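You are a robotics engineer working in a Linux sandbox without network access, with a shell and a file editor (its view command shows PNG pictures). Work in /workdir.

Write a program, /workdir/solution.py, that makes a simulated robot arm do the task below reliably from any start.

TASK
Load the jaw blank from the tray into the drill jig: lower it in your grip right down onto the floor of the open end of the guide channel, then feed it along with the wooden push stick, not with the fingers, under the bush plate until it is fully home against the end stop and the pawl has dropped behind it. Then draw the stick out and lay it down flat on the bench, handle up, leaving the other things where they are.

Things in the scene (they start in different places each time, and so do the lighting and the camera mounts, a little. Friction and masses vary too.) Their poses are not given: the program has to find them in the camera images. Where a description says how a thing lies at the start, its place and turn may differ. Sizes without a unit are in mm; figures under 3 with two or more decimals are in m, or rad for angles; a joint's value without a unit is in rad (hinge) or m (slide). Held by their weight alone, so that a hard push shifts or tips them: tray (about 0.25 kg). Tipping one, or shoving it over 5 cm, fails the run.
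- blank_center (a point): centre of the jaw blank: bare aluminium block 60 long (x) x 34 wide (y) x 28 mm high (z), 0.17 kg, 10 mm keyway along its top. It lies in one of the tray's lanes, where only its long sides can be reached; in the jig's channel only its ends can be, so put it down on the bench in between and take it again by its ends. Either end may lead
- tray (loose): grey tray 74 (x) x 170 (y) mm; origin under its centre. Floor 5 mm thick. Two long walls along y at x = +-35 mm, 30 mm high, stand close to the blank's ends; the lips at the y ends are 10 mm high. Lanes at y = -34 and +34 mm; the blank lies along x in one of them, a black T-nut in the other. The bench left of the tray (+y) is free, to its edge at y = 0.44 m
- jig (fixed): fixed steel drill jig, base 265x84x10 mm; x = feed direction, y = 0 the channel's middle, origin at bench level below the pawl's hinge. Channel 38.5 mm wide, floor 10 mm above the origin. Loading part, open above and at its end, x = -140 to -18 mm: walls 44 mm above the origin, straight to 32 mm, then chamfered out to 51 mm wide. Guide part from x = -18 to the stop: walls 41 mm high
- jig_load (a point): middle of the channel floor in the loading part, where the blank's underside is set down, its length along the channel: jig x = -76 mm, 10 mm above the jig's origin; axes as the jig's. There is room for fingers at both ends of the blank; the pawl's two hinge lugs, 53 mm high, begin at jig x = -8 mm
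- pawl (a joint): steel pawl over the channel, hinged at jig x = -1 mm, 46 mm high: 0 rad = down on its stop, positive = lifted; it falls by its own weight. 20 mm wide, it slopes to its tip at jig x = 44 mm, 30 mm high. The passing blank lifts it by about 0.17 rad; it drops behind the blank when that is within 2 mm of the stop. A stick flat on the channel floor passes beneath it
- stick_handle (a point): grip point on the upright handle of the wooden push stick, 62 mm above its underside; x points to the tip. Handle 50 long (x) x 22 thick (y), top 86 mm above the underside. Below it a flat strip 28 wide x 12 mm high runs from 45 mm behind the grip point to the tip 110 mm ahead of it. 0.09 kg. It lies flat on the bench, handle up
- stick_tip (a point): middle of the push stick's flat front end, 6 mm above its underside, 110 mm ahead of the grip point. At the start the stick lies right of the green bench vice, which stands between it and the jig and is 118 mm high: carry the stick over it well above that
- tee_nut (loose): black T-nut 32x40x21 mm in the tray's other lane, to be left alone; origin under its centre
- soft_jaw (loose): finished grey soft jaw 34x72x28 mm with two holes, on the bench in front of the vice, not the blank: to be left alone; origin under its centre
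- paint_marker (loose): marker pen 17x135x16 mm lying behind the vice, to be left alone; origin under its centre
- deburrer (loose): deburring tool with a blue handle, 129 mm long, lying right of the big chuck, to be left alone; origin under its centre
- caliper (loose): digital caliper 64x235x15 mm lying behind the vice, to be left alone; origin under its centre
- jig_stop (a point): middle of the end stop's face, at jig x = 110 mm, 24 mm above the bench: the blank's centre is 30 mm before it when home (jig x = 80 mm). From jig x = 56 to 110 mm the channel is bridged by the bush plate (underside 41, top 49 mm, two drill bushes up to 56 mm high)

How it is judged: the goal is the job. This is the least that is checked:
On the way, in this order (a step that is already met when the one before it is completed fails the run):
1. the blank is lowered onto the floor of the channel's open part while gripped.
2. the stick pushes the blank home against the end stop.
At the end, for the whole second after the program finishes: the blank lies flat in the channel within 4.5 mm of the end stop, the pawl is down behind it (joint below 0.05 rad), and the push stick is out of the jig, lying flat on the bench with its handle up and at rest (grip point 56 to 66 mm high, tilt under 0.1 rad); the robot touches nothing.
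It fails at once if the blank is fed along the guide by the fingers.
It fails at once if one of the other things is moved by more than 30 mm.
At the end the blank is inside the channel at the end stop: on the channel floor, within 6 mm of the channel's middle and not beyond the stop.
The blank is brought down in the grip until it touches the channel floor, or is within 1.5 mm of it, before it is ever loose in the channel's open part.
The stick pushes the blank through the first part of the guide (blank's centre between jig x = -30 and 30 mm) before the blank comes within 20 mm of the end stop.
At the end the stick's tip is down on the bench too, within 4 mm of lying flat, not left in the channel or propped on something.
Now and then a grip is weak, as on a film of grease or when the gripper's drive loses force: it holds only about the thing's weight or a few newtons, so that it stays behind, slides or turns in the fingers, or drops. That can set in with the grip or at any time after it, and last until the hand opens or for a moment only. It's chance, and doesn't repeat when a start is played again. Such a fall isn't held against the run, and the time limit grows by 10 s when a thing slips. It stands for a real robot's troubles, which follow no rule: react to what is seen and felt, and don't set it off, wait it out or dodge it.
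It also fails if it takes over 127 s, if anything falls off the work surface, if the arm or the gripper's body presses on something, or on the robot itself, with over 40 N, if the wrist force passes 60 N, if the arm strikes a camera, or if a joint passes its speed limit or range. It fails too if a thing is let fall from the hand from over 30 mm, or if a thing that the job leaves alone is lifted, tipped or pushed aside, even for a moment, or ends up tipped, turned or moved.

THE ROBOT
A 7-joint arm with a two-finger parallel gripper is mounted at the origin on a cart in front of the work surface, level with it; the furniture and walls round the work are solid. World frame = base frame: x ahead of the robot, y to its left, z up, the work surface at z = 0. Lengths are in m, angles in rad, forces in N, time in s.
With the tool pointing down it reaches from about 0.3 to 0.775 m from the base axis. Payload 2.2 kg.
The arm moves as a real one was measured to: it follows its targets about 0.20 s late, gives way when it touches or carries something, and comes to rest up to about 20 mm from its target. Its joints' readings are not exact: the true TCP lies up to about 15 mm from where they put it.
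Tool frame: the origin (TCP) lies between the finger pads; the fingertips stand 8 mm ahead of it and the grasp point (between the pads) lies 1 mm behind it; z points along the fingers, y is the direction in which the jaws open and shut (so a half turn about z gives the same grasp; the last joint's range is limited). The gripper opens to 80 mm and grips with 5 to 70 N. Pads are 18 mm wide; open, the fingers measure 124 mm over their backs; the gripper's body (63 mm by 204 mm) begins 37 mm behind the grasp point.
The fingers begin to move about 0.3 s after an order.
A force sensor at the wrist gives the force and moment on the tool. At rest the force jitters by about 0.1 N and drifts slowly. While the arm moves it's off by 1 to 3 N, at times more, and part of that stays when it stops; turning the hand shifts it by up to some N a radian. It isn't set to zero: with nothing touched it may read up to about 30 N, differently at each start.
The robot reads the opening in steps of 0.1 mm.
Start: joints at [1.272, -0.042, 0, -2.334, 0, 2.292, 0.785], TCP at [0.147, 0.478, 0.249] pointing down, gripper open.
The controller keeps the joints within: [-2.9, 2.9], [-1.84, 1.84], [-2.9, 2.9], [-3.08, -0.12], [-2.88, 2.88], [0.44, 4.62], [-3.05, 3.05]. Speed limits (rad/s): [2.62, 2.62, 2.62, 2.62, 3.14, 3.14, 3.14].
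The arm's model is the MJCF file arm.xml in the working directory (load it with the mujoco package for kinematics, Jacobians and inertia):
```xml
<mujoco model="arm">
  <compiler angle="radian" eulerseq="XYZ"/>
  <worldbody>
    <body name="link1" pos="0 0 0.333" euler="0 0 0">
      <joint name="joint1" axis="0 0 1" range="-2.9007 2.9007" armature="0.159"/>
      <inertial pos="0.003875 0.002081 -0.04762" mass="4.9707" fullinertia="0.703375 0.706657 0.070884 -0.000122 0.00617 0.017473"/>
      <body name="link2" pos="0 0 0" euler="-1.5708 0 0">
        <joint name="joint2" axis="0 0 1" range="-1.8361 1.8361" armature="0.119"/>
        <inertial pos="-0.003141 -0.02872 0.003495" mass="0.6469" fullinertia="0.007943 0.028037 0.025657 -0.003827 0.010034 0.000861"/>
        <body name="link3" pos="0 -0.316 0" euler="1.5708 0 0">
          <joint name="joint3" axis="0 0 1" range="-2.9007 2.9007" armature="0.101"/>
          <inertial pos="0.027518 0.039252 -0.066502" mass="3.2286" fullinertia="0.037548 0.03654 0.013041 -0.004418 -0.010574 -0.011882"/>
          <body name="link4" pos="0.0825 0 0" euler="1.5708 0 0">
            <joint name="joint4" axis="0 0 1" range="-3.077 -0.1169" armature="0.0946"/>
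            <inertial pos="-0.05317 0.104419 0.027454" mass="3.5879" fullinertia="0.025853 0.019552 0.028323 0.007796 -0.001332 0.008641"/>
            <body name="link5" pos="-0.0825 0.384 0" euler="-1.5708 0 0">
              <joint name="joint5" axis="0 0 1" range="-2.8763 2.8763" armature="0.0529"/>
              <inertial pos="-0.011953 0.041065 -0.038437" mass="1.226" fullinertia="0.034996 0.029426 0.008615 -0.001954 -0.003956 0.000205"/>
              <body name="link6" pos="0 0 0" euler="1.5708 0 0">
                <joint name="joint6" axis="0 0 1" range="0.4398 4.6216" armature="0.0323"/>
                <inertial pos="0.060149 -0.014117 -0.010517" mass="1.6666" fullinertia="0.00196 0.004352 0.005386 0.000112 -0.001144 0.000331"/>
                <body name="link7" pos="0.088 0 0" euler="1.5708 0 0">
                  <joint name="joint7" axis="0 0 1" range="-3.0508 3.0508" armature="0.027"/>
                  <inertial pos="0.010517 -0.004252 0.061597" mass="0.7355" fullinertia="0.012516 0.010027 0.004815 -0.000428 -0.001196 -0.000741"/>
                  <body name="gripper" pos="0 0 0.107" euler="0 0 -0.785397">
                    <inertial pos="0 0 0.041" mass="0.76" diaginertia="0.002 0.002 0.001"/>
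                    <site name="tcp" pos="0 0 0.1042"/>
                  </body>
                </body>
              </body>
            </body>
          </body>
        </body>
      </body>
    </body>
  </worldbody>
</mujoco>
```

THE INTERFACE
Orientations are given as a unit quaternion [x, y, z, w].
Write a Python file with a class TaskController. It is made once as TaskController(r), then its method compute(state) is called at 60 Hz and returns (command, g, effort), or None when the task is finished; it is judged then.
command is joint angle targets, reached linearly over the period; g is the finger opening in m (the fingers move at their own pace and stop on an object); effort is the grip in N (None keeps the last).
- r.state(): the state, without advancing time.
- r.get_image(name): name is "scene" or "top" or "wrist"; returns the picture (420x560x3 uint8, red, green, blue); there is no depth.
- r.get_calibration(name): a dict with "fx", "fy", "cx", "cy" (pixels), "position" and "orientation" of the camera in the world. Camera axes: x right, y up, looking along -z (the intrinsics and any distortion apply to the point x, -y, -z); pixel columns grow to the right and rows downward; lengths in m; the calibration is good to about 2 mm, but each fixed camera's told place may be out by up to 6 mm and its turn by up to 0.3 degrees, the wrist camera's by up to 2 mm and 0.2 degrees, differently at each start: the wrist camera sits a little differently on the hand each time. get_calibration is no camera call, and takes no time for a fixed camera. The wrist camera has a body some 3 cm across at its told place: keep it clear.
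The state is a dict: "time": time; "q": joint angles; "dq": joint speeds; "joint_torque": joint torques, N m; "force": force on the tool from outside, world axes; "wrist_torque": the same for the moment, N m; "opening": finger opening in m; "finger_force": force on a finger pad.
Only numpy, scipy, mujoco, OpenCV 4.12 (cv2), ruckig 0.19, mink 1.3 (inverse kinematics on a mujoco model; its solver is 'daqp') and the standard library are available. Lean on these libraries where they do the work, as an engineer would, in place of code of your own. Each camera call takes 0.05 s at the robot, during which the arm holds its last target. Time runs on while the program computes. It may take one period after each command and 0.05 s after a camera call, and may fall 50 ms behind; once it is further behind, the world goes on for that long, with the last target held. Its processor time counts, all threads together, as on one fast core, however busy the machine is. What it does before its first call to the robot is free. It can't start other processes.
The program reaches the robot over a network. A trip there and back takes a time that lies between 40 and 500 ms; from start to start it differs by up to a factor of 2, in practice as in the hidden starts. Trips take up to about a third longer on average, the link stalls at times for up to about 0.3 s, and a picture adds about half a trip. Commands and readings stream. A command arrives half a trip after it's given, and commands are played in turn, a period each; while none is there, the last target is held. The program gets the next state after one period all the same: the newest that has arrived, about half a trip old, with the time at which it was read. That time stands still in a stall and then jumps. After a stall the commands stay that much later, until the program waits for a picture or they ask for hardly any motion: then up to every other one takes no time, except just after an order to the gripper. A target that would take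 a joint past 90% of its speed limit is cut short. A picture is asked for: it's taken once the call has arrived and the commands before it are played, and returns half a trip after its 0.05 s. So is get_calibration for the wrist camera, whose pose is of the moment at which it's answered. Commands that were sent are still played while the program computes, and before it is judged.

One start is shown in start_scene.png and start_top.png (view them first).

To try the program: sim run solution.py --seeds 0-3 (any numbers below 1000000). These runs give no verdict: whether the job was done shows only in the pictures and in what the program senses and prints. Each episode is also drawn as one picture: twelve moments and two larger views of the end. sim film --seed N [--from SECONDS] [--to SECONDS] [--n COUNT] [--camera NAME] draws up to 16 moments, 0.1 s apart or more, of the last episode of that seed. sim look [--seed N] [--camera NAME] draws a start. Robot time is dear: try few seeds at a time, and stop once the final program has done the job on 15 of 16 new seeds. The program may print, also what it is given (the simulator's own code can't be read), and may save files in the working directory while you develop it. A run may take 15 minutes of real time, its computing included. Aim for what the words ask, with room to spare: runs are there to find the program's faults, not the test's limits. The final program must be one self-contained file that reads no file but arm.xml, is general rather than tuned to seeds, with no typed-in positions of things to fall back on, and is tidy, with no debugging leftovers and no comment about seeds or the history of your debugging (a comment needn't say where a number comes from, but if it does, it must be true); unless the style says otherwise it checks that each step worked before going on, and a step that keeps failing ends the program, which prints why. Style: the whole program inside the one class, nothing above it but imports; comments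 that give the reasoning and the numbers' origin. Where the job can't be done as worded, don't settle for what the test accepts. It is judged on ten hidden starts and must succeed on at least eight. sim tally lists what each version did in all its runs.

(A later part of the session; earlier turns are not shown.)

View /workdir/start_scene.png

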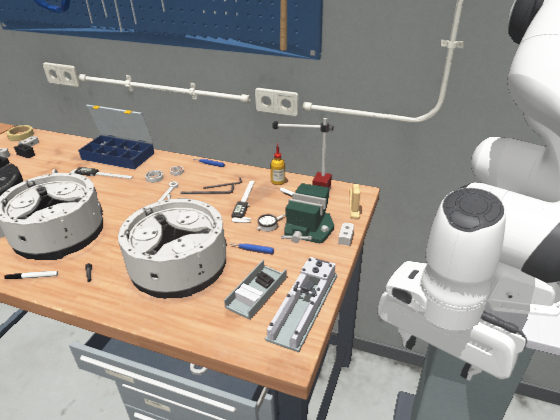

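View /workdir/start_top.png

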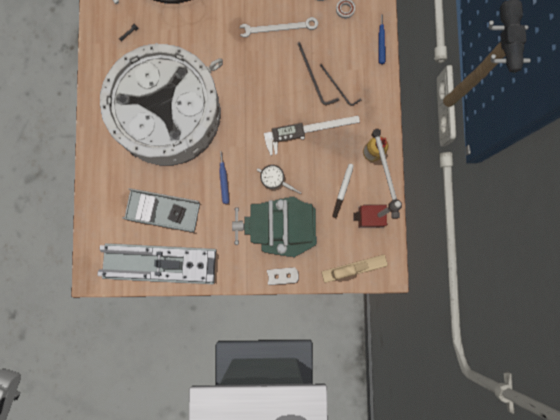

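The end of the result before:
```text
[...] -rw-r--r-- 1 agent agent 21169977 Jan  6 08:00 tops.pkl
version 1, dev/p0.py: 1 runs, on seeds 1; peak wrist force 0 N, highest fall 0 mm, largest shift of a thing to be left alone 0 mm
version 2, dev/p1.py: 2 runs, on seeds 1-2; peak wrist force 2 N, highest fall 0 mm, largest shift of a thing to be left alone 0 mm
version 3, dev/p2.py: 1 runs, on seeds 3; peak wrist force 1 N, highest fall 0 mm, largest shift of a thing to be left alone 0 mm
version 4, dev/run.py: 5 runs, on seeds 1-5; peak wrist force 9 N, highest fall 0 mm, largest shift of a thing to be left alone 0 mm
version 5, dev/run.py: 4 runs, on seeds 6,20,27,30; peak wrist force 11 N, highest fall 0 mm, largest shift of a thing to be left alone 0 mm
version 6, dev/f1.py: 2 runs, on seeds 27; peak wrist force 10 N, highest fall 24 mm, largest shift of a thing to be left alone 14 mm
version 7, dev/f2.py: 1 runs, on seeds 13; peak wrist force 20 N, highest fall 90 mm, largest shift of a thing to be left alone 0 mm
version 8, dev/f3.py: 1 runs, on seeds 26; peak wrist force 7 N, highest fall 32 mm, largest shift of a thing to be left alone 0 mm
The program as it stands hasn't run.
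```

```bash
cd /workdir; cat dev/src.py | sed -n 560,1100p
```

```bash
cd /workdir; ls pics dev; cat dev/show.py; cat dev/t_top.py
```

```text
        view.image = cv2.remap(self.r.get_image("top"), self._project(view, view.grid).astype(np.float32), None,
                               cv2.INTER_LINEAR)
        view.light, view.warm, view.hue = self._colours(view.image)
        return view

    def _rectangle(self, name, likeness, length, width):
        """The rectangle in the plan that is most alike inside and least so in a 10 mm margin round it."""
        reach = int(length / 0.004) + 12
        u, v = np.mgrid[-reach:reach + 1, -reach:reach + 1] * 0.002
        best = (-1.0,)
        for yaw in np.arange(0, np.pi, 0.005 / length + 0.02):
            out = np.maximum(np.abs(u * np.cos(yaw) + v * np.sin(yaw)) - length / 2,
                             np.abs(v * np.cos(yaw) - u * np.sin(yaw)) - width / 2)
            inside, margin = (out < 0) * (1.0 + 2 * (out > -0.01)), (out > 0) & (out < 0.01)
            kernel = (inside / inside.sum() - margin / margin.sum()).astype(np.float32)
            _, score, _, (col, row) = cv2.minMaxLoc(cv2.filter2D(likeness, -1, kernel))
            best = max(best, (score, row, col, yaw))
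        score, row, col, yaw = best
        self._note(name, score)
        if score < 0.2:
            raise self.Setback(f"the {name} is not to be seen from above")
        return self._pose(self.overhead.grid[row, col] * (1, 1, 0), (0, 0, yaw))

    def _patch(self, pose, half_x, half_y, x=0.0, y=0.0):
        """The plan's cells in a rectangle about (x, y) of this frame."""
        local = self._apply(np.linalg.inv(pose), self.overhead.grid)
        return (np.abs(local[..., 0] - x) < half_x) & (np.abs(local[..., 1] - y) < half_y)

    def _survey(self):
        """Rough poses of everything, good to about 15 mm."""
        plan = self.overhead = self._plan_view()
        grey = np.clip(1.6 - 2 * plan.warm, 0, 1)
        middle = self._rectangle("jig", grey, 0.265, 0.082)
        # The dark pawl lies ahead of the middle of the base, which is at jig x = -7.5 mm.
        ahead, behind = (plan.light[self._patch(middle, 0.02, 0.008, x)].mean() for x in (0.03, -0.03))
        self.jig = middle @ self._pose(turn=(0, 0, np.pi * (ahead > behind))) @ self._pose((0.0075, 0, 0))
        grey[self._patch(middle, 0.137, 0.046)] = 0
        self.tray = self._rectangle("tray", grey, 0.170, 0.074) @ self._pose(turn=(0, 0, np.pi / 2))
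        # The blank is bright and the T-nut black.
        lane = max((-self.LANE_Y, self.LANE_Y), key=lambda y: plan.light[self._patch(self.tray, 0.018, 0.014, y=y)].mean())
        self.blank.pose = self.tray @ self._pose((0, lane, 0))
        # The outline does not tell the stick's tip from its tail: the wrist camera tries the feed direction first.
        strip = self._rectangle("stick", np.clip((plan.hue - 0.04) / 0.16, 0, 1), 0.155, 0.028)
        strip = strip @ self._pose(turn=(0, 0, np.pi * (strip[:3, 0] @ self.jig[:3, 0] < 0)))
        self.stick.pose = strip @ self._pose((-0.0325, 0, 0))

        known = self._patch(middle, 0.145, 0.052) | self._patch(self.tray, 0.047, 0.095) | self._patch(strip, 0.085, 0.025)
        solids = [(self.tray, self.TRAY), (self.tray @ self._pose((0, -lane, 0)), self.T_NUT)]
        self.obstacles = np.concatenate([self._apply(pose, self._edges(boxes)[0][::3]) for pose, boxes in solids]
                                        + self._furniture(known))

    def _furniture(self, known):
        """Columns of points round whatever else stands on the bench.

        The heights were triangulated from pictures: the vice's casting 105 mm at its tail, its
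        screw 63, the dial stand's post 245. The chuck is taken as 120 mm and small things as 30.
        """
        plan = self.overhead

        def morph(mask, operation, cells):
            return cv2.morphologyEx(mask.astype(np.uint8), operation, np.ones((cells, cells), np.uint8)) > 0

        def feet(points, height):
            return self._back_project(plan, self._project(plan, points), height) * (1, 1, 0)

        wood = morph(np.abs(plan.warm - 1) < 0.4, cv2.MORPH_OPEN, 7)
        hull = cv2.convexHull(cv2.findNonZero(wood.astype(np.uint8)))
        bench = morph(cv2.fillConvexPoly(np.zeros(wood.shape, np.uint8), hull, 1), cv2.MORPH_ERODE, 9)
        things = bench & (plan.warm < 0.45) & ~known
        casting = morph(things & (plan.light < np.median(plan.light[wood]) - 0.45), cv2.MORPH_OPEN, 12)
        screw = things & morph(casting, cv2.MORPH_DILATE, 41)
        chuck = things & (plan.grid[..., :2] > self.tray[:2, 3]).all(axis=2)
        columns = []
        for mask, height in ((things, 0.030), (screw, 0.063), (casting, 0.105), (chuck, 0.120)):
            rim = feet(plan.grid[mask & ~morph(mask, cv2.MORPH_ERODE, 3)][::3], min(height, 0.06))
            columns += [rim + (0, 0, z) for z in np.arange(height, 0, -0.02)]
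        # The post rises from the stand's red base, 12 mm right of its middle, and has a knob
        # on the robot's side near its top. These points lie on the sides that face the stick.
        base = self._rectangle("dial stand", np.clip(-plan.hue / 0.16, 0, 1) * bench, 0.066, 0.052)
        post = feet(self._raised(base, 0.025)[None, :3, 3], 0.05) - (0, 0.012, 0)
        columns += [post + (x, y, z) for x, y in ((0, 0.007), (-0.005, 0.005), (-0.007, 0)) for z in np.arange(0.06, 0.25, 0.01)]
        columns += [post + (x, 0.010, z) for x in (0, -0.014, -0.028) for z in (0.205, 0.225)]
        return columns

    # ---------------------------------------------------------------- the wrist camera

    def _look(self, thing=None):
        """A wrist picture with the hand at rest, made ready for matching this thing."""
        yield from self._rest(fresh=False)
        image = self.r.get_image("wrist")
        self.state = self.r.state()
        hand = self._hand()
        view = SimpleNamespace(image=image, lens=self.lens, pose=hand @ self.mount, hand=hand,
                               q=self.state["q"], opening=self.state["opening"])
        return self._analyse(view, thing) if thing else view

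    def _measure_jig(self):
        """Fits the jig's pose and the wrist camera's seat on the hand to the screw sockets.

        Two views a quarter turn apart tell an offset of the camera from one of the jig.
        """
        sightings = []
        for place, turn in (((-0.03, 0, 0.20), np.pi), ((-0.01, 0.02, 0.17), -np.pi / 2)):
            yield from self._move(self._upright(self.jig @ (*place, 1), self._yaw(self.jig) + turn))
            view = yield from self._look()
            sightings.append((view.q, *self._match_sockets(view)))
        # What may be wrong: jig x, y, yaw; the camera's place and turn; the joint offsets.
        spread = np.r_[0.02, 0.02, 0.1, [0.0015] * 3, [0.002] * 3, [0.001] * 7]

        def unpack(x):
            x = x * spread
            return (self.jig @ self._pose((*x[:2], 0), (0, 0, x[2])),
                    self.mount @ self._pose(x[3:6], x[6:9]), self.offset + x[9:])

        def errors(x):
            jig, mount, offset = unpack(x)
            rows = [self._project(SimpleNamespace(lens=self.lens, pose=self._fk(q + offset) @ mount),
                                  self._apply(jig, points)) - pixels for q, points, pixels in sightings]
            return np.r_[np.concatenate(rows).ravel() / 0.3, x]

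        fit = least_squares(errors, least_squares(errors, np.zeros(len(spread))).x, loss="cauchy")
        miss = 0.3 * np.median(np.abs(fit.fun[:-len(spread)]))
        self._note("jig fit", miss, [len(s[1]) for s in sightings], (fit.x * spread * 1e3)[:9])
        if miss > 1.0:
            raise self.Setback("the two wrist views of the jig disagree")
        rough = self.jig
        self.jig, self.mount, self.offset = unpack(fit.x)
        # The overhead camera's error is much the same all over the bench.
        shift = self.overhead.shift = self.jig[:3, 3] - rough[:3, 3]
        for pose in (self.tray, self.blank.pose, self.stick.pose):
            pose[:3, 3] += shift
        self.obstacles = np.r_[self.obstacles + shift, self._apply(self.jig, self._edges(self.JIG)[0][::3])]

    def _match_sockets(self, view):
        """Sockets in the jig's frame and the pixels where they are seen."""
        height, grey, blobs = self.SOCKETS[:, 2].mean(), view.image.mean(axis=2), []
        # Light and shade vary, so take round dark blobs of the right size at any threshold.
        for level in 10 * 1.12 ** np.arange(24):
            _, _, stats, centres = cv2.connectedComponentsWithStats((grey < level).astype(np.uint8), connectivity=4)
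            w, h, area = stats[:, 2:].T
            ray = self._back_project(view, centres, height) - view.pose[:3, 3]
            depth = ray @ view.pose[:3, 2]
            share = area / (np.pi * (self.SOCKET_RADIUS * view.lens["fx"] / depth) ** 2 * -ray[:, 2] / depth)
            blobs.extend(centres[(share > 0.6) & (share < 1.6) & (area > 0.6 * w * h) & (w < 2 * h) & (h < 2 * w)])
        blobs = np.reshape(blobs, (-1, 2))
        seen = np.stack([self._apply(np.linalg.inv(self.jig), self._back_project(view, blobs, z))[:, :2]
                         for z in self.SOCKETS[:, 2]])
        # Every pairing of a blob with a socket proposes a shift of the jig, and the others vote on it.
        best, pairs = 0.0, np.zeros((len(self.SOCKETS), len(blobs)), bool)
        for yaw in np.arange(-0.08, 0.081, 0.02):
            shifts = seen - self._apply(self._pose(turn=(0, 0, yaw)), self.SOCKETS)[:, None, :2]
            for shift in shifts[np.linalg.norm(shifts, axis=2) < 0.035]:
                distance = np.linalg.norm(shifts - shift, axis=2)
                votes = np.exp(-(distance.min(axis=1) / 0.003) ** 2).sum()
                if votes > best:
                    best, pairs = votes, distance < 0.003
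        found = pairs.any(axis=1)
        if found.sum() < 4:
            raise self.Setback("too few of the jig's screws are to be seen")
        return self.SOCKETS[found], np.array([np.median(blobs[row], axis=0) for row in pairs[found]])

    def _find_flat(self, thing):
        """Finds the thing and, if a slip has left it askew, rights it first."""
        for _ in range(4):
            yield from self._find(thing)
            if self._lies_flat(thing):
                return
            print(f"At {self.state['time']:.0f} s the {thing.name} lies askew.")
            yield from self._right(thing)
        raise self.Setback(f"the {thing.name} will not lie flat")

    def _find(self, thing):
        """Looks for the thing lying flat where it is thought to be; failing that, hunts for it."""
        flat = thing.pose = self._flattened(thing, thing.pose)
        if thing is self.blank:
            hand = self._raised(self._blank_grasp(flat, by_ends=not self._in_tray(flat)), 0.075)
        else:
            # From a little to the robot's side the handle does not hide the strip.
            hand = self._sidestep(self._raised(self._stick_grasp(), 0.10))
        fallen = thing.doubt > 0.02
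        if fallen:
            # It may have landed on top of something.
            hand = self._raised(hand, 0.03)
        self.opening = 0.08
        yield from self._go_over(hand)
        view = yield from self._look(thing)
        steps = np.arange(-thing.doubt, thing.doubt + 1e-4, 0.001)
        shifts = np.array([(x, y, 0) for x in steps for y in steps])
        turns = np.arange(-14, 14.1, 1) * 0.04
        guesses = [flat @ self._pose(turn=(0, 0, a)) for a in turns[np.abs(turns) < 0.05 + 12 * thing.doubt]]
        frame = self._pose(flat[:3, 3])
        score, pose = self._fit(thing, [view], guesses, shifts, frame, (10, 10, 0.2, 0.5, 0.5, 100))
        self._note("locate", thing.name, score, pose[:3, 3], self._yaw(pose))
        thing.pose = pose
        # After a fall a flat fit could be a near miss of a tilted thing, so it must be a good one.
        if score < self.MATCH + 0.1 * fallen or not self._lies_flat(thing):
            thing.pose = flat
            yield from self._hunt(thing)
        elif thing is self.blank and fallen:
            thing.pose = self._by_keyway(pose, [view])
        thing.doubt = 0.010

    def _hunt(self, thing):
        """Finds a fallen thing wherever and however it lies.

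        With the arm parked as at the start, it shows from above as a change in the picture.
        The wrist camera then tries every way it could lie there.
        """
        yield from self._go_over(self.parked)
        yield from self._rest(fresh=False)
        plan, first = self._plan_view(), self.overhead
        changed = cv2.absdiff(plan.image, first.image).max(axis=2) > 14
        if thing is self.stick:
            alike, radius = changed & (plan.hue > 0.08), 0.11
        else:
            alike, radius = changed & (plan.warm < 0.5) & ((plan.light > first.light) | (first.warm > 0.5)), 0.04
            alike &= plan.light > np.median(first.light[first.warm > 0.5]) - 0.25
        alike = cv2.morphologyEx(alike.astype(np.uint8), cv2.MORPH_OPEN, np.ones((3, 3), np.uint8)) > 0
        distance = np.linalg.norm(plan.grid[..., :2] - thing.pose[:2, 3], axis=2)
        density = cv2.GaussianBlur(alike.astype(np.float32), (0, 0), 7) / (1 + (distance / 0.2) ** 2)
        if density.max() > 0.15:
            peak = plan.grid[np.unravel_index(density.argmax(), density.shape)]
            middle = plan.grid[alike & (np.linalg.norm(plan.grid - peak, axis=2) < radius)].mean(axis=0) + first.shift
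        else:
            middle = self._corners(thing.pose, thing.boxes).mean(axis=0)

        # Two views from well apart, as the hand turns on the spot, also give the height.
        height = 0.19 if thing is self.stick else 0.13
        pairs = [[self._upright((*middle[:2], height), yaw + turn) for turn in (0, 1.9)] for yaw in (1.2, 0.4, -0.4)]
        views = []
        for hand in max(pairs, key=lambda pair: min(0.015, *(self._clearance(h, self._gripper(0.08)) for h in pair))):
            yield from self._go_over(hand)
            views.append((yield from self._look(thing)))
        score, pose = self._fit_any_way(thing, views, middle, plan.pose[:3, 3])
        self._note("hunt", thing.name, score, middle, pose[:3, 3], Rotation.from_matrix(pose[:3, :3]).as_euler("ZYX"))
        if score < self.MATCH - 0.1:
            raise self.Setback(f"the {thing.name} is not to be found")
        thing.pose = self._by_keyway(pose, views) if thing is self.blank else pose
        if self._lies_flat(thing):
            thing.pose = self._flattened(thing, thing.pose)

    def _see_grip(self):
        """Measures how the thing sits in the fingers: it can slide and turn in the pads' plane."""
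        view = yield from self._look(self.held)
        thing, hand = self.held, view.hand
        self._watch_grip()
        best = (0.0, None)
        # Mostly it has hardly moved. If not, the blank may even have been taken lying on its side.
        wide = np.r_[np.arange(-15, 16) * 0.05, (np.pi / 2, -np.pi / 2)]
        for slide, turns in ((0.008, np.arange(-4, 5) * 0.03), (0.026, wide)):
            guesses = [hand @ self._pose(turn=(0, a, 0)) @ self.in_hand for a in turns]
< truncated lines 252-317 >
...sees_b = (face_a * sight).sum(-1) > 0, (face_b * sight).sum(-1) > 0
        outward = np.cross(along, sight)
        outward *= np.sign((outward * (face_a + face_b)).sum(-1, keepdims=True)) / np.linalg.norm(outward, axis=-1, keepdims=True)
        points = points + radius * outward
        pixels, further = (self._project(view, p @ np.swapaxes(turn, -1, -2) + place) for p in (points, points + 1e-4 * along))
        normals = (further - pixels)[..., ::-1] * (1, -1) / np.linalg.norm(further - pixels, axis=-1, keepdims=True)
        # A rounded edge shows only where it is the outline, a sharp one also between two faces.
        facing = np.where(radius[:, 0] > 0, sees_a ^ sees_b, sees_a | sees_b)
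        return points, pixels, normals, facing & (np.abs(pixels - (279.5, 209.5)) < (276, 206)).all(axis=-1)

    def _outline(self, thing, pose, view):
        """The edge points that neither the thing itself, the fingers, the jig nor the tray hide."""
        points, pixels, normals, keep = self._facing_edges(thing, pose, view)
        points, pixels, normals, eye = points[keep], pixels[keep], normals[keep], view.pose[:3, 3]
        world = self._apply(pose, points)
        world += 0.005 * (eye - world)
        hidden = np.any([self._hidden(world, eye, frame, boxes) for frame, boxes in (
            (pose, thing.boxes), (view.hand, self._gripper(view.opening)[:4]), (self.jig, self.JIG), (self.tray, self.TRAY))], axis=0)
        return points[~hidden], pixels[~hidden], normals[~hidden]

    def _analyse(self, view, thing):
        """Adds the edge strength across each of 12 directions (1 is a clear edge), and where the thing cannot be."""
        light, warm, hue = self._colours(view.image)
        # Metal is never as warm as the bench, and wood never grey; the fingers may cover either.
        foreign = (warm < 0.3) if thing is self.stick else (warm > 0.75)
        for box in self._gripper(view.opening)[:4]:
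            hull = cv2.convexHull(self._project(view, self._corners(view.hand, [box])).astype(np.int32))
            foreign = cv2.fillConvexPoly(foreign.astype(np.uint8), hull, 0)
        view.foreign = np.pad(foreign[1:-1, 1:-1], 1).astype(np.float32)
        xx = yy = xy = 0
        for channel in (12 * light, 6 * warm, 30 * hue) if thing is self.stick else (30 * light, 6 * warm):
            smooth = cv2.GaussianBlur(channel, (0, 0), 0.8)
            dx, dy = (cv2.Sobel(smooth, cv2.CV_32F, *d, scale=1 / 8) for d in ((1, 0), (0, 1)))
            xx, yy, xy = xx + dx * dx, yy + dy * dy, xy + dx * dy
        strength = np.sqrt(xx + yy)
        cos, sin = (xx - yy) / (xx + yy + 1e-9), 2 * xy / (xx + yy + 1e-9)
        view.maps = np.stack([strength * np.maximum(cos * np.cos(2 * a) + sin * np.sin(2 * a), 0) ** 4
                              for a in np.arange(12, dtype=np.float32) * np.float32(np.pi / 12)])
        return view

    @staticmethod
    def _widened(maps, pixels):
        """Saturated maps in which an edge also counts from a little way off."""
        kernel = np.ones((2 * pixels + 1,) * 2, np.uint8)
        return np.stack([cv2.GaussianBlur(cv2.dilate(m, kernel), (0, 0), pixels + 0.2) for m in np.tanh(maps)])

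    @staticmethod
    def _cells(maps, pixels, normals):
        """Flat indices into the maps: at these pixels, for the direction nearest each normal."""
        direction = np.rint(np.arctan2(normals[..., 1], normals[..., 0]) * 12 / np.pi).astype(int) % 12
        cols, rows = np.moveaxis(np.rint(pixels).astype(int), -1, 0)
        return np.ravel_multi_index((direction, rows, cols), maps.shape, mode="clip")

    def _fit(self, thing, views, guesses, shifts, frame, spread, tries=3):
        """The best pose near any shifted guess, and the share of its edges that the pictures show.

        spread says how freely a guess may then move along and about the frame's axes, in mm and mrad.
        """
        tolerant = [self._widened(view.maps, 1) for view in views]
        starts = []
        for guess in guesses:
            scores = 0
            for view, maps in zip(views, tolerant):
                points, _, normals = (part[::2] for part in self._outline(thing, guess, view))
                pixels = self._project(view, self._apply(guess, points) + shifts[:, None])
                scores = scores + maps.take(self._cells(maps, pixels, normals)).sum(axis=1) / max(len(points), 15)
            starts.append((scores.max(), self._pose(shifts[scores.argmax()]) @ guess))
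        best = (0.0, guesses[0])
        for _, start in sorted(starts, key=lambda s: -s[0])[:tries]:
            pose = self._refine(thing, views, start, frame, np.array(spread) * 1e-3)
            score = np.mean([self._shown(thing, pose, view) for view in views])
            if thing is not self.held:
                # The channel and the tray offer many straight edges, but nothing can lie inside them.
                score -= 40 * max(self._sunk(thing, pose) - 0.003, 0)
            best = max(best, (score, pose), key=lambda b: b[0])
        return best

    def _shown(self, thing, pose, view):
        """The share of the edges that the picture shows, less that of the inside with the wrong colour."""
        _, pixels, normals = self._outline(thing, pose, view)
        near = pixels + np.array([-0.7, 0, 0.7])[:, None, None] * normals
        edges = np.tanh(view.maps.take(self._cells(view.maps, near, normals))).max(axis=0).sum() / max(len(pixels), 30)
        return edges - view.foreign.take(self._inside(thing, pose, view), mode="clip").mean()

    def _inside(self, thing, poses, view):
        """Flat indices of pixels well inside the thing's outline."""
        limits = np.array(thing.boxes)[:, :6].reshape(-1, 3, 2)
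        cores = (0.3 * limits.mean(axis=2, keepdims=True) + 0.7 * limits).reshape(-1, 6)
        points = self._corners(np.eye(4), cores) @ np.swapaxes(poses[..., :3, :3], -1, -2) + poses[..., None, :3, 3]
        cols, rows = np.moveaxis(np.rint(self._project(view, points)).astype(int), -1, 0)
        return np.ravel_multi_index((rows, cols), view.foreign.shape, mode="clip")

    def _sunk(self, thing, pose):
        """How deep the thing at this pose would reach into the bench, the jig or the tray."""
        points = self._apply(pose, thing.edges[0])
        depth = -points[:, 2].min()
        for frame, boxes in ((self.jig, self.JIG), (self.tray, self.TRAY)):
            limits = np.array(boxes)[:, :6].reshape(-1, 1, 3, 2) * 1e-3
            local = self._apply(np.linalg.inv(frame), points)
            depth = max(depth, np.minimum(local - limits[..., 0], limits[..., 1] - local).min(axis=2).max())
        return depth

    def _refine(self, thing, views, start, frame, spread):
        """Pulls the model's edges onto the nearest picture edges, looking less far each round."""
        x, local = np.zeros(6), np.linalg.inv(frame) @ start

        def posed(x):
            return frame @ self._pose(x[:3] * spread[:3], x[3:] * spread[3:]) @ local

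        def errors(x, matches, trust):
            pose = posed(x)
            miss = np.concatenate([((self._project(view, self._apply(pose, points)) - targets) * normals).sum(axis=1)
                                   for view, points, targets, normals in matches])
            # Cauchy's loss for the edges, some of which are shadows; a plain square for the spread.
            return np.r_[trust * np.sign(miss) * np.sqrt(np.log1p(miss ** 2)), x]

        for reach in (5, 3, 2):
            steps, matches, trust = np.arange(-reach - 1, reach + 1.1, 0.5)[:, None], [], []
            for view in views:
                points, pixels, normals = self._outline(thing, posed(x), view)
                profile = view.maps.take(self._cells(view.maps, pixels + steps[..., None] * normals, normals))
                peak = steps[np.argmax(profile ** 0.3 * np.exp(-(steps / (2 * reach)) ** 2), axis=0), 0]
                weight = profile ** 2 * (np.abs(steps - peak) < 1.6)
                targets = pixels + ((weight * steps).sum(0) / (weight.sum(0) + 1e-9))[:, None] * normals
                matches.append((view, points, targets, normals))
                trust.append(np.tanh(profile.max(axis=0)))
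            x = least_squares(errors, x, x_scale="jac", max_nfev=10, args=(matches, np.concatenate(trust))).x
        return posed(x)

    def _fit_any_way(self, thing, views, middle, overhead):
        """Tries the thing in all its attitudes, its outline centred where the overhead camera saw it."""
        span = np.pi if thing is self.blank else 2 * np.pi
        angles = list(product(np.arange(0, span, 0.1), (-0.5, -0.25, 0, 0.25, 0.5), np.arange(-6, 7) * np.pi / 12))
        turns = Rotation.from_euler("ZYX", angles).as_matrix()
        limits = np.array(thing.boxes)[:, :6].reshape(-1, 3, 2) * 1e-3
        sizes = limits[..., 1] - limits[..., 0]
        areas = np.abs(turns[:, 2]) @ (sizes.prod(axis=1, keepdims=True) / sizes).T
        centres = np.einsum("kij,kj->ki", turns, areas @ limits.mean(axis=2) / areas.sum(axis=1, keepdims=True))
        lowest = (turns[:, 2] @ self._corners(np.eye(4), thing.boxes).T).min(axis=1)
        steps = np.arange(-0.0125, 0.013, 0.0025)
        shifts = np.array([(x, y, 0) for x in steps for y in steps])
        tolerant, ray, scored = [self._widened(view.maps, 2) for view in views], middle - overhead, []
        # Its lowest corner on anything from the bench to the jig's walls.
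        for support in (0.001, 0.009, 0.020, 0.032, 0.044):
            poses = np.tile(np.eye(4), (len(turns), 1, 1))
            poses[:, :3, :3] = turns
            poses[:, :3, 3] = overhead + ray * ((support - lowest + centres[:, 2] - overhead[2]) / ray[2])[:, None] - centres
            scores = sum(self._screen(thing, poses, view, maps, middle, shifts) for view, maps in zip(views, tolerant))
            poses[:, :3, 3] += shifts[scores.argmax(axis=0)]
            scored += zip(scores.max(axis=0), poses)
        # The best few, but no two alike, so that one near miss cannot crowd out the rest.
        guesses = []
        for _, pose in sorted(scored, key=lambda s: -s[0])[:400]:
            if len(guesses) < 40 and self._sunk(thing, pose) < 0.008 and all(
                    np.abs(pose - other)[:3, :3].max() > 0.15 or abs(pose - other)[2, 3] > 0.005 for other in guesses):
                guesses.append(pose)
        nudges = np.array(list(product((-0.004, -0.002, 0, 0.002, 0.004), repeat=3)))
        frame, free = self._pose(middle), (10, 10, 10, 150, 150, 150)
        _, pose = self._fit(thing, views, guesses or [thing.pose], nudges, frame, free, tries=12)
        return self._fit(thing, views, [pose], np.zeros((1, 3)), frame, free)

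    def _by_keyway(self, pose, views):
        """The blank's outline is the same with the keyway on either of two faces: examines the better seen.

        Along a keyway's wall the edge strength was 0.7 or more in pictures, on a plain face about 0.4 at most.
        """
        both = [pose, pose @ self._pose(turn=(np.pi, 0, 0))]
        side, view = max(product((0, 1), views), key=lambda c: both[c[0]][:3, 2] @ (c[1].pose[:3, 3] - pose[:3, 3]))
        strength = 0.0
        for y in (-0.005, 0.005):
            pixels = self._project(view, self._apply(both[side], np.linspace((-0.026, y, 0.014), (0.026, y, 0.014), 27)))
            normal = (pixels[-1] - pixels[0])[::-1] * (1, -1) / np.linalg.norm(pixels[-1] - pixels[0])
            near = pixels + np.array([-1, 0, 1])[:, None, None] * normal
            strength = max(strength, np.median(np.tanh(view.maps.take(self._cells(view.maps, near, normal))).max(axis=0)))
        self._note("keyway", side, strength)
        return both[side if strength > 0.52 else 1 - side]

    def _screen(self, thing, poses, view, maps, middle, shifts):
        """Rough scores for each shift of thousands of poses: nothing hides, and a shift only moves the outline."""
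        _, pixels, normals, facing = self._facing_edges(thing, poses, view, every=11 if thing is self.stick else 4)
        order = np.argsort(~facing, axis=1)[:, :facing.sum(axis=1).max()]
        cells, inside = np.take_along_axis(self._cells(maps, pixels, normals), order, 1), self._inside(thing, poses, view)
        share = (np.take_along_axis(facing, order, 1) / (facing.sum(axis=1, keepdims=True) + 4)).astype(np.float32)
        moves = np.rint(self._project(view, middle + shifts) - self._project(view, middle)).astype(int) @ (1, maps.shape[2])
        return np.array([np.einsum("kn,kn->k", maps.take(cells + move, mode="clip"), share)
                         - view.foreign.take(inside + move, mode="clip").mean(axis=1) for move in moves])

    # ---------------------------------------------------------------- moving

    def _sidestep(self, hand):
        """The hand moved 30 mm along its jaws' axis, towards the robot and away from the dial stand."""
        return hand @ self._pose((0, -0.03 * np.sign(hand[:2, 1] @ hand[:2, 3]), 0))

    def _go_over(self, hand):
        """Travels empty-handed, above the vice if the way is long."""
        start = self._reference()
        height = max(start[2, 3], hand[2, 3])
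        if np.linalg.norm(hand[:2, 3] - start[:2, 3]) > 0.25:
            height = max(height, 0.17)
        risen = self._at_height(start, height)
        straight = self._upright(risen[:3, 3], self._yaw(risen))
        yield from self._move(risen, risen if self._upright_enough(risen, 0.45) else straight, self._at_height(hand, height), hand)

    def _move(self, *poses, pace=TRAVEL, firmly=False):
        """Straight lines through hand poses, corners rounded; stops if it bumps or loses its load."""
        speed, force_limit = pace
        self.path.max_velocity = [speed] * 3 + [1.4, 0.6, 0.6]
        self.path.max_acceleration = [0.9 if pace is self.RETREAT else min(0.9, 6 * speed)] * 3 + [3.0, 2.0, 2.0]
        self.path.max_jerk = [5.0] * 3 + [15.0] * 3
        before = self._force()
        for i, pose in enumerate(poses, 1):
            target = self.path.target_position = self._coordinates(pose)
            result = ruckig.Result.Working
            while result == ruckig.Result.Working:
                # With the hand leaning the wrist may have to spin: slow the whole path to 1.8 rad/s a joint.
                self.otg.delta_time = min(self.DT, self.otg.delta_time * 1.8 / max(np.abs(self.dq_ref).max(), 1.7))
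                result = self.otg.update(self.path, self.step)
                self.step.pass_to_input(self.path)
                yield
                self._watch_grip()
                if firmly and self.state["finger_force"] < 0.6 * self.GRIP_FORCE:
                    raise self.Setback(f"the grip on the {self.held.name} felt weak")
                if np.linalg.norm(self._force() - before) > force_limit:
                    raise self.Setback("the hand met something on its way")
                left = np.abs(target - self.path.current_position)
```

```text
dev:
a0.py
a1.py
a10.py
a11.py
a12.py
a2.py
a3.py
a4.py
a5.py
a6.py
a7.py
a8.py
a9.py
common.py
drop.py
ed.py
f1.py
f2.py
f3.py
ff.py
p0.py
p1.py
p2.py
plot.py
run.py
s2.py
s3.py
show.py
src.py
t_fit.py
t_h.py
t_k.py
t_old.py
t_p.py
t_pawl.py
t_rad.py
t_top.py

pics:
film_13_20.png
film_13_27.png
film_13_30.png
film_13_6.png
film_14_27.png
film_15_27.png
film_16_13.png
film_17_26.png
film_1_1.png
film_3_1.png
film_3_2.png
film_4_3.png
film_5_1.png
film_9_2.png
film_9_3.png
film_9_4.png
film_9_5.png
look_1.png
look_10.png
look_11.png
look_12.png
look_13.png
look_14.png
look_15.png
look_16.png
look_17.png
look_18.png
look_19.png
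look_2.png
look_20.png
look_21.png
look_22.png
look_23.png
look_24.png
look_25.png
look_26.png
look_27.png
look_28.png
look_29.png
look_3.png
look_30.png
look_31.png
look_32.png
look_4.png
look_5.png
look_6.png
look_7.png
look_8.png
look_9.png
part_0_27.png
import sys; sys.path.insert(0,'/workdir/dev')
from common import *
import src
from plot import plot
d0=pickle.load(open('/workdir/data/p0.pkl','rb'))
class Rr:
    def state(s): return d0['st']
    def get_calibration(s,n): return d0[n][1]
C=src.TaskController(Rr())
def overlay(f,pose=None,k=0):
    if 'views' in f: f['view']=f['views'][k]
    C.jig,C.tray=f['jig'],f['tray']; th=getattr(C,f['name']); o=np.ascontiguousarray(f['view'].image[...,::-1])
    _,px,_=C._outline(th,f['out'][1] if pose is None else pose,f['view'])
    for p in px: cv2.circle(o,tuple(map(int,np.rint(p))),1,(255,0,0) if f['name']=='stick' else (0,0,255),-1)
    cv2.putText(o,'%.1fs %s %.2f cpu %.2f'%(f['t'],f['name'],f['out'][0],f['cpu']),(5,20),0,.6,(255,255,0),2); return o
def sheet(ims,fn,n=3):
    ims=list(ims)+[np.zeros_like(ims[0])]*(-len(ims)%n); cv2.imwrite(fn,np.vstack([np.hstack(ims[i:i+n]) for i in range(0,len(ims),n)]))
if __name__=='__main__':
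    d=pickle.load(open(sys.argv[1],'rb'))
    sheet([overlay(f) for f in d['fits']]+[d['views'][-1].image[...,::-1]],'/tmp/a.png')
    log=d['log']; t=np.array([l[0]['time'] for l in log])
    if len(sys.argv)>2: log=[l for l in log if float(sys.argv[2])<l[0]['time']<float(sys.argv[3])]; t=np.array([l[0]['time'] for l in log])
    P=np.array([fk(l[0]['q']+d['offset'])[:3,3] for l in log]); Rf=np.array([fk(l[3])[:3,3] for l in log])
    from scipy.spatial import cKDTree
    dense=np.concatenate([Rf[:-1]+a*np.diff(Rf,axis=0) for a in np.arange(0,1,.1)]); e=P-dense[cKDTree(dense).query(P)[1]]
    plot([('P',t,P),('z',t,np.c_[P[:,2],Rf[:,2]]),('path err mm',t,np.clip(e*1e3,-8,8)),('F',t,[l[0]['force']-log[0][0]['force'] for l in log]),('M',t,[l[0]['wrist_torque']-log[0][0]['wrist_torque'] for l in log]),('open',t,[(l[0]['opening'],l[2]) for l in log]),('ff',t,[l[0]['finger_force'] for l in log])],'/tmp/b.png')
import sys; sys.path.insert(0,'/workdir')
from common import *
import time, src as solution
d=pickle.load(open('data/p0.pkl','rb'))
class Rr:
    def state(s): return d['st']
    def get_calibration(s,n): return d[n][1] if n=='wrist' else s.c
    def get_image(s,n): return s.im
r=Rr(); C=solution.TaskController(r); notes=[]; C._note=lambda *a:notes.append(np.round(a[1],3))
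ims=[]
for seed,im,c in pickle.load(open('data/tops.pkl','rb')):
    r.im,r.c=im,c; notes.clear(); t=time.process_time(); C._survey(); t=time.process_time()-t
    f=lambda T:np.r_[T[:2,3],C._yaw(T)].round(3)
    g=C._stick_grasp(); G=np.linalg.inv(C.stick.pose)@g; C.blank.spot=C.stick.spot=None; t2=time.process_time(); sb=C._free_spot(C.blank); ss=C._free_spot(C.stick); t2=time.process_time()-t2
    print(seed,*notes,'blank room %.3f'%C._clearance(C._blank_grasp(False),C.BODY),G[:3,3],G[0,2].round(2),'%.3f'%C._clearance(g,C.BODY),len(C.obstacles),round(t,2),round(t2,2))
    o=cv2.resize(im[...,::-1],None,fx=1.5,fy=1.5)
    for T,b in ((C.jig,(-.14,.125,.042)),(C.tray,(-.037,.037,.085)),(C.blank.pose,(-.03,.03,.017)),(C.stick.pose,(-.045,.11,.014)),(sb,(-.03,.03,.017)),(ss,(-.045,.11,.014))):
        P=C._apply(T,np.array([(b[0],b[2],0),(b[1],b[2],0),(b[1],-b[2],0),(b[0],-b[2],0)])); P[:,2]=.025
        cv2.polylines(o,[(proj(c,camT(c),P)*1.5).astype('i4')],False,(0,0,255))
    for P in C.obstacles:
        if P[2]>.061:
            u=(proj(c,camT(c),P*(1,1,0)+(0,0,.05))*1.5).astype(int); cv2.circle(o,tuple(map(int,u)),0,(255,0,0) if P[2]<.07 else (0,255,0))
    ims.append(o[200:470,90:630])
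cv2.imwrite('/tmp/a.png',np.vstack([np.hstack(ims[i:i+3]) for i in (3,9,15,18,21,24)]))
```

```bash
cd /workdir; cat dev/src.py | sed -n 808,880p; echo ......; sed -n 1060,1300p dev/src.py
```

View /workdir/pics/film_17_26.png

```text
        wide = np.r_[np.arange(-15, 16) * 0.05, (np.pi / 2, -np.pi / 2)]
        for slide, turns in ((0.008, np.arange(-4, 5) * 0.03), (0.026, wide)):
            guesses = [hand @ self._pose(turn=(0, a, 0)) @ self.in_hand for a in turns]
            steps = np.arange(-slide, slide + 1e-4, 0.001)
            shifts = np.array([(x, 0, z) for x in steps for z in steps]) @ hand[:3, :3].T
            best = max(best, self._fit(thing, [view], guesses, shifts, hand, (10, 1, 10, 3, 100, 5)), key=lambda b: b[0])
            if best[0] > 0.8:
                break
        score, pose = best
        if score < 0.5:
            raise self.Setback(f"the {thing.name} is not made out in the fingers")
        self._note("in hand", thing.name, score, *(lambda c: (c[:3, 3] * 1e3, Rotation.from_matrix(c[:3, :3]).as_rotvec()))(np.linalg.inv(hand) @ pose @ np.linalg.inv(self.in_hand)))
        self.in_hand = np.linalg.inv(hand) @ pose

    # ---------------------------------------------------------------- edge matching

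    @staticmethod
    def _colours(image):
        """Log brightness, warmth (bench 1, metal 0) and hue (bench 0, the stick about 0.25, red below 0).

        The last two are ratios taken relative to the bench, so light and shade cancel.
        """
        r, g, b = np.moveaxis(image.astype(np.float32), -1, 0)
        total = r + g + b + 15
        warm = (r - b) / total
        hue = np.clip((g - b) / np.maximum(r - b, 1), 0, 1)
        # Overexposed wood looks yellower than it is.
        bench = (warm > 0.08) & (r < 250)
        if bench.sum() < 100:
            return np.log(total), warm / 0.2, np.zeros_like(hue)
        warm = warm / np.median(warm[bench])
        hue = (hue - np.percentile(hue[bench], 35)) * np.clip(5 * warm - 2, 0, 1)
        return np.log(total), warm, hue

    @staticmethod
    def _edges(boxes, flanks=()):
        """Points every 2 mm along the boxes' edges, with direction, the two faces' normals and radius.

        Of the boxes that flank a groove only the top edges along the groove are taken.
        """
        rows, axes = [], np.eye(3)
        for box in [*boxes, *flanks]:
            limits, radius = np.reshape(box[:6], (3, 2)) + box[6] * np.array([1, -1]), box[6]
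            for (i, j), a, b in product(combinations(range(3), 2), (0, 1), (0, 1)):
                k = 3 - i - j
                if box in flanks and not (k == 0 and b == 1 and abs(limits[i, a]) < abs(limits[i, 1 - a])):
                    continue
                for s in np.arange(limits[k, 0] + 1, limits[k, 1], 2.0):
                    point = limits[i, a] * axes[i] + limits[j, b] * axes[j] + s * axes[k]
                    rows.append([*point * 1e-3, *axes[k], *(2 * a - 1) * axes[i], *(2 * b - 1) * axes[j], radius * 1e-3])
        return np.split(np.array(rows), [3, 6, 9, 12], axis=1)

    def _hidden(self, points, eye, pose, boxes):
        """Which world points are hidden from the eye by the boxes at this pose (slab test)."""
        inverse = np.linalg.inv(pose)
        origin = self._apply(inverse, eye)
        rays = self._apply(inverse, points) - origin + 1e-12
        boxes = np.array(boxes) * 1e-3
        # A rounded box is stood in for by a sharp one a little smaller.
        limits = boxes[:, :6].reshape(-1, 1, 3, 2) + 0.6 * boxes[:, 6, None, None, None] * np.array([1, -1])
        low, high = (limits[..., 0] - origin) / rays, (limits[..., 1] - origin) / rays
        return (np.minimum(low, high).max(axis=2) < np.minimum(np.maximum(low, high).min(axis=2), 1.0)).any(axis=0)

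    def _facing_edges(self, thing, poses, view, every=1):
        """For one pose or a stack: edge points in the thing's frame, pixels, image normals, and which face the eye."""
        points, along, face_a, face_b, radius = (part[::every] for part in thing.edges)
        turn, place = poses[..., :3, :3], poses[..., None, :3, 3]
        sight = (view.pose[:3, 3] - place) @ turn - points
        sees_a, sees_b = (face_a * sight).sum(-1) > 0, (face_b * sight).sum(-1) > 0
        outward = np.cross(along, sight)
        outward *= np.sign((outward * (face_a + face_b)).sum(-1, keepdims=True)) / np.linalg.norm(outward, axis=-1, keepdims=True)
        points = points + radius * outward
        pixels, further = (self._project(view, p @ np.swapaxes(turn, -1, -2) + place) for p in (points, points + 1e-4 * along))
......
        return np.array([np.einsum("kn,kn->k", maps.take(cells + move, mode="clip"), share)
                         - view.foreign.take(inside + move, mode="clip").mean(axis=1) for move in moves])

    # ---------------------------------------------------------------- moving

    def _sidestep(self, hand):
        """The hand moved 30 mm along its jaws' axis, towards the robot and away from the dial stand."""
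        return hand @ self._pose((0, -0.03 * np.sign(hand[:2, 1] @ hand[:2, 3]), 0))

    def _go_over(self, hand):
        """Travels empty-handed, above the vice if the way is long."""
        start = self._reference()
        height = max(start[2, 3], hand[2, 3])
        if np.linalg.norm(hand[:2, 3] - start[:2, 3]) > 0.25:
            height = max(height, 0.17)
        risen = self._at_height(start, height)
        straight = self._upright(risen[:3, 3], self._yaw(risen))
        yield from self._move(risen, risen if self._upright_enough(risen, 0.45) else straight, self._at_height(hand, height), hand)

    def _move(self, *poses, pace=TRAVEL, firmly=False):
        """Straight lines through hand poses, corners rounded; stops if it bumps or loses its load."""
        speed, force_limit = pace
        self.path.max_velocity = [speed] * 3 + [1.4, 0.6, 0.6]
        self.path.max_acceleration = [0.9 if pace is self.RETREAT else min(0.9, 6 * speed)] * 3 + [3.0, 2.0, 2.0]
        self.path.max_jerk = [5.0] * 3 + [15.0] * 3
        before = self._force()
        for i, pose in enumerate(poses, 1):
            target = self.path.target_position = self._coordinates(pose)
            result = ruckig.Result.Working
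            while result == ruckig.Result.Working:
                # With the hand leaning the wrist may have to spin: slow the whole path to 1.8 rad/s a joint.
                self.otg.delta_time = min(self.DT, self.otg.delta_time * 1.8 / max(np.abs(self.dq_ref).max(), 1.7))
                result = self.otg.update(self.path, self.step)
                self.step.pass_to_input(self.path)
                yield
                self._watch_grip()
                if firmly and self.state["finger_force"] < 0.6 * self.GRIP_FORCE:
                    raise self.Setback(f"the grip on the {self.held.name} felt weak")
                if np.linalg.norm(self._force() - before) > force_limit:
                    raise self.Setback("the hand met something on its way")
                left = np.abs(target - self.path.current_position)
                if i < len(poses) and left[:3].max() < 0.012 and left[3:].max() < 0.15:
                    break

    def _watch_grip(self):
        if self.held and not self._still_held():
            name = self.held.name
            self._give_up_grip()
            raise self.Setback(f"the {name} slipped out of the fingers")

    def _rest(self, fresh=True):
        """Waits for the arm to stop; if fresh, also for the readings to have caught up."""
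        until = self.state["time"] + (self.trip + 0.2 if fresh else 0.2)
        while self.state["time"] < until or (
                fresh and np.abs(self.state["dq"]).max() > 0.012 and self.state["time"] < until + 1.0):
            yield
            self._watch_grip()

    def _settle(self):
        """Trims the torque until the hand rests within 1.5 mm of its reference."""
        for _ in range(3):
            yield from self._rest()
            if np.linalg.norm(self._reference()[:3, 3] - self._hand()[:3, 3]) < 0.0015:
                return
            behind = self.q_ref - self.state["q"] - self.offset
            self.trim = np.clip(self.trim + self._impedance()[0] @ behind, -0.6, 0.6)
            self.sliding = np.where(np.abs(behind) > 0.001, np.sign(behind), self.sliding)

    def _await_fingers(self):
        """Waits until the fingers are at their opening, or have stopped on something."""
        # They begin to move 0.3 s after the order arrives, and the link may stall for as long.
        earliest = self.state["time"] + self.trip + 0.6
        seen = deque(maxlen=10)
        while abs(self.state["opening"] - self.opening) > 0.001 and self.state["time"] < earliest + 1.5:
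            seen.append((self.state["time"], self.state["opening"]))
            (t0, then), (t1, now) = seen[0], seen[-1]
            stopped = t1 - t0 > 0.1 and abs(now - then) < 0.00025
            if stopped and t1 > earliest and self.opening < now and self.state["finger_force"] > 0.5:
                return
            yield

    def _solve(self, configuration, hand, rounds):
        self.hand_task.set_target(mink.SE3.from_matrix(hand))
        for _ in range(rounds):
            step = mink.solve_ik(configuration, [self.hand_task, self.elbow_task], 1.0, "daqp",
                                 damping=1e-6, limits=self.ik_limits)
            configuration.integrate_inplace(step / max(1.0, np.abs(step).max() / 0.3), 1.0)
        return configuration.q

    def _reachable(self, hand):
        """Within the joints' ranges, and not so far out that the elbow is nearly straight."""
        q = self._solve(mink.Configuration(self.model, self.q_ref), hand, 25)
        return np.abs(self._fk(q) - hand).max() < 0.002 and q[3] < -0.8

    def _impedance(self):
        """Joint stiffness and damping at the reference, and the flange's Jacobian."""
        self.data.qpos[:] = self.q_ref
        mujoco.mj_forward(self.model, self.data)
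        jac = np.zeros((6, 7))
        mujoco.mj_jacBody(self.model, self.data, jac[:3], jac[3:], self.model.body("gripper").id)
        return (self.JOINT_STIFFNESS + jac.T @ self.FLANGE_STIFFNESS @ jac,
                self.JOINT_DAMPING + jac.T @ self.FLANGE_DAMPING @ jac, jac)

    def _command(self):
        """The joint target that stretches the arm's spring by just the torque the path needs.

        The link is too slow for feedback while moving, so all of this is fed forward.
        """
        dq = np.clip((self._solve(self.ik, self._reference(), 2) - self.q_ref) / self.DT, -2.1, 2.1)
        ddq = np.clip((dq - self.dq_ref) / self.DT, -6, 6)
        self.q_ref, self.dq_ref = self.q_ref + dq * self.DT, dq
        # Friction keeps its sign until a joint has gone back by a fraction of a milliradian.
        self.sliding = np.clip(self.sliding + np.clip(dq * self.DT / 2e-4, -0.5, 0.5), -1, 1)
        # A trim holds only where it was found: it fades over a third of a radian of travel.
        self.trim *= 1 - 3 * np.abs(dq).max() * self.DT
        stiffness, damping, jac = self._impedance()
        torque = np.zeros(7)
        mujoco.mj_mulM(self.model, self.data, torque, ddq)
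        torque += damping @ dq + self.DRY_FRICTION * self.sliding + self.TORQUE_BIAS + self.trim
        torque += (self.UNCARRIED_WEIGHT + (self.held.weight if self.held else 0.0)) * jac[2]
        return self.q_ref + np.linalg.solve(stiffness, torque) - self.offset

    # ---------------------------------------------------------------- geometry

    def _force(self):
        return np.mean(self.forces, axis=0)

    def _fk(self, q):
        self.data.qpos[:] = q
        mujoco.mj_kinematics(self.model, self.data)
        pose = self._pose(self.data.site("tcp").xpos)
        pose[:3, :3] = self.data.site("tcp").xmat.reshape(3, 3)
        return pose

    def _hand(self):
        return self._fk(self.state["q"] + self.offset)

    def _reference(self):
        x = self.path.current_position
        pose = self._pose(x[:3])
        pose[:3, :3] = Rotation.from_euler("ZYX", x[3:]).as_matrix() * (1, -1, -1)
        return pose

    @staticmethod
    def _coordinates(hand):
        """Position, yaw, pitch and roll, the yaw on the branch that the last joint can reach."""
        yaw, pitch, roll = Rotation.from_matrix(hand[:3, :3] * (1, -1, -1)).as_euler("ZYX")
        middle = np.arctan2(hand[1, 3], hand[0, 3]) + np.pi / 4
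        return np.r_[hand[:3, 3], middle + (yaw - middle + np.pi) % (2 * np.pi) - np.pi, pitch, roll]

    @staticmethod
    def _pose(place=(0, 0, 0), turn=(0, 0, 0)):
        pose = np.eye(4)
        pose[:3, :3], pose[:3, 3] = cv2.Rodrigues(np.array(turn, float))[0], place
        return pose

    def _upright(self, place, yaw):
        """The hand pointing straight down."""
        return self._pose(place[:3], (0, 0, yaw)) * (1, -1, -1, 1)

    @staticmethod
    def _upright_enough(hand, lean):
        return -hand[2, 2] > np.cos(lean)

    def _raised(self, pose, by):
        return self._pose((0, 0, by)) @ pose

    def _at_height(self, pose, z):
        return self._raised(pose, z - pose[2, 3])

    def _corners(self, pose, boxes):
        return self._apply(pose, 1e-3 * np.array([c for b in boxes for c in product(b[0:2], b[2:4], b[4:6])]))

    def _standing(self, pose, boxes):
        """The pose raised or lowered until its lowest corner is on the bench."""
        return self._raised(pose, -self._corners(pose, boxes)[:, 2].min())

    @staticmethod
    def _yaw(pose):
        return np.arctan2(pose[1, 0], pose[0, 0])

    @staticmethod
    def _apply(pose, points):
        return points @ pose[:3, :3].T + pose[:3, 3]

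    def _camera_pose(self, lens):
        """With x right, y down and z ahead, as the intrinsics want it."""
        return self._pose(lens["position"], Rotation.from_quat(lens["orientation"]).as_rotvec()) * (1, -1, -1, 1)

    @staticmethod
    def _project(view, points):
        local, lens = (points - view.pose[:3, 3]) @ view.pose[:3, :3], view.lens
        return local[..., :2] / np.maximum(local[..., 2:], 1e-3) * (lens["fx"], lens["fy"]) + (lens["cx"], lens["cy"])

    @staticmethod
    def _back_project(view, pixels, z):
        lens, eye = view.lens, view.pose[:3, 3]
        rays = np.c_[(pixels - (lens["cx"], lens["cy"])) / (lens["fx"], lens["fy"]), np.ones(len(pixels))]
        rays = rays @ view.pose[:3, :3].T
        return eye + rays * (z - eye[2]) / rays[:, 2:]
```

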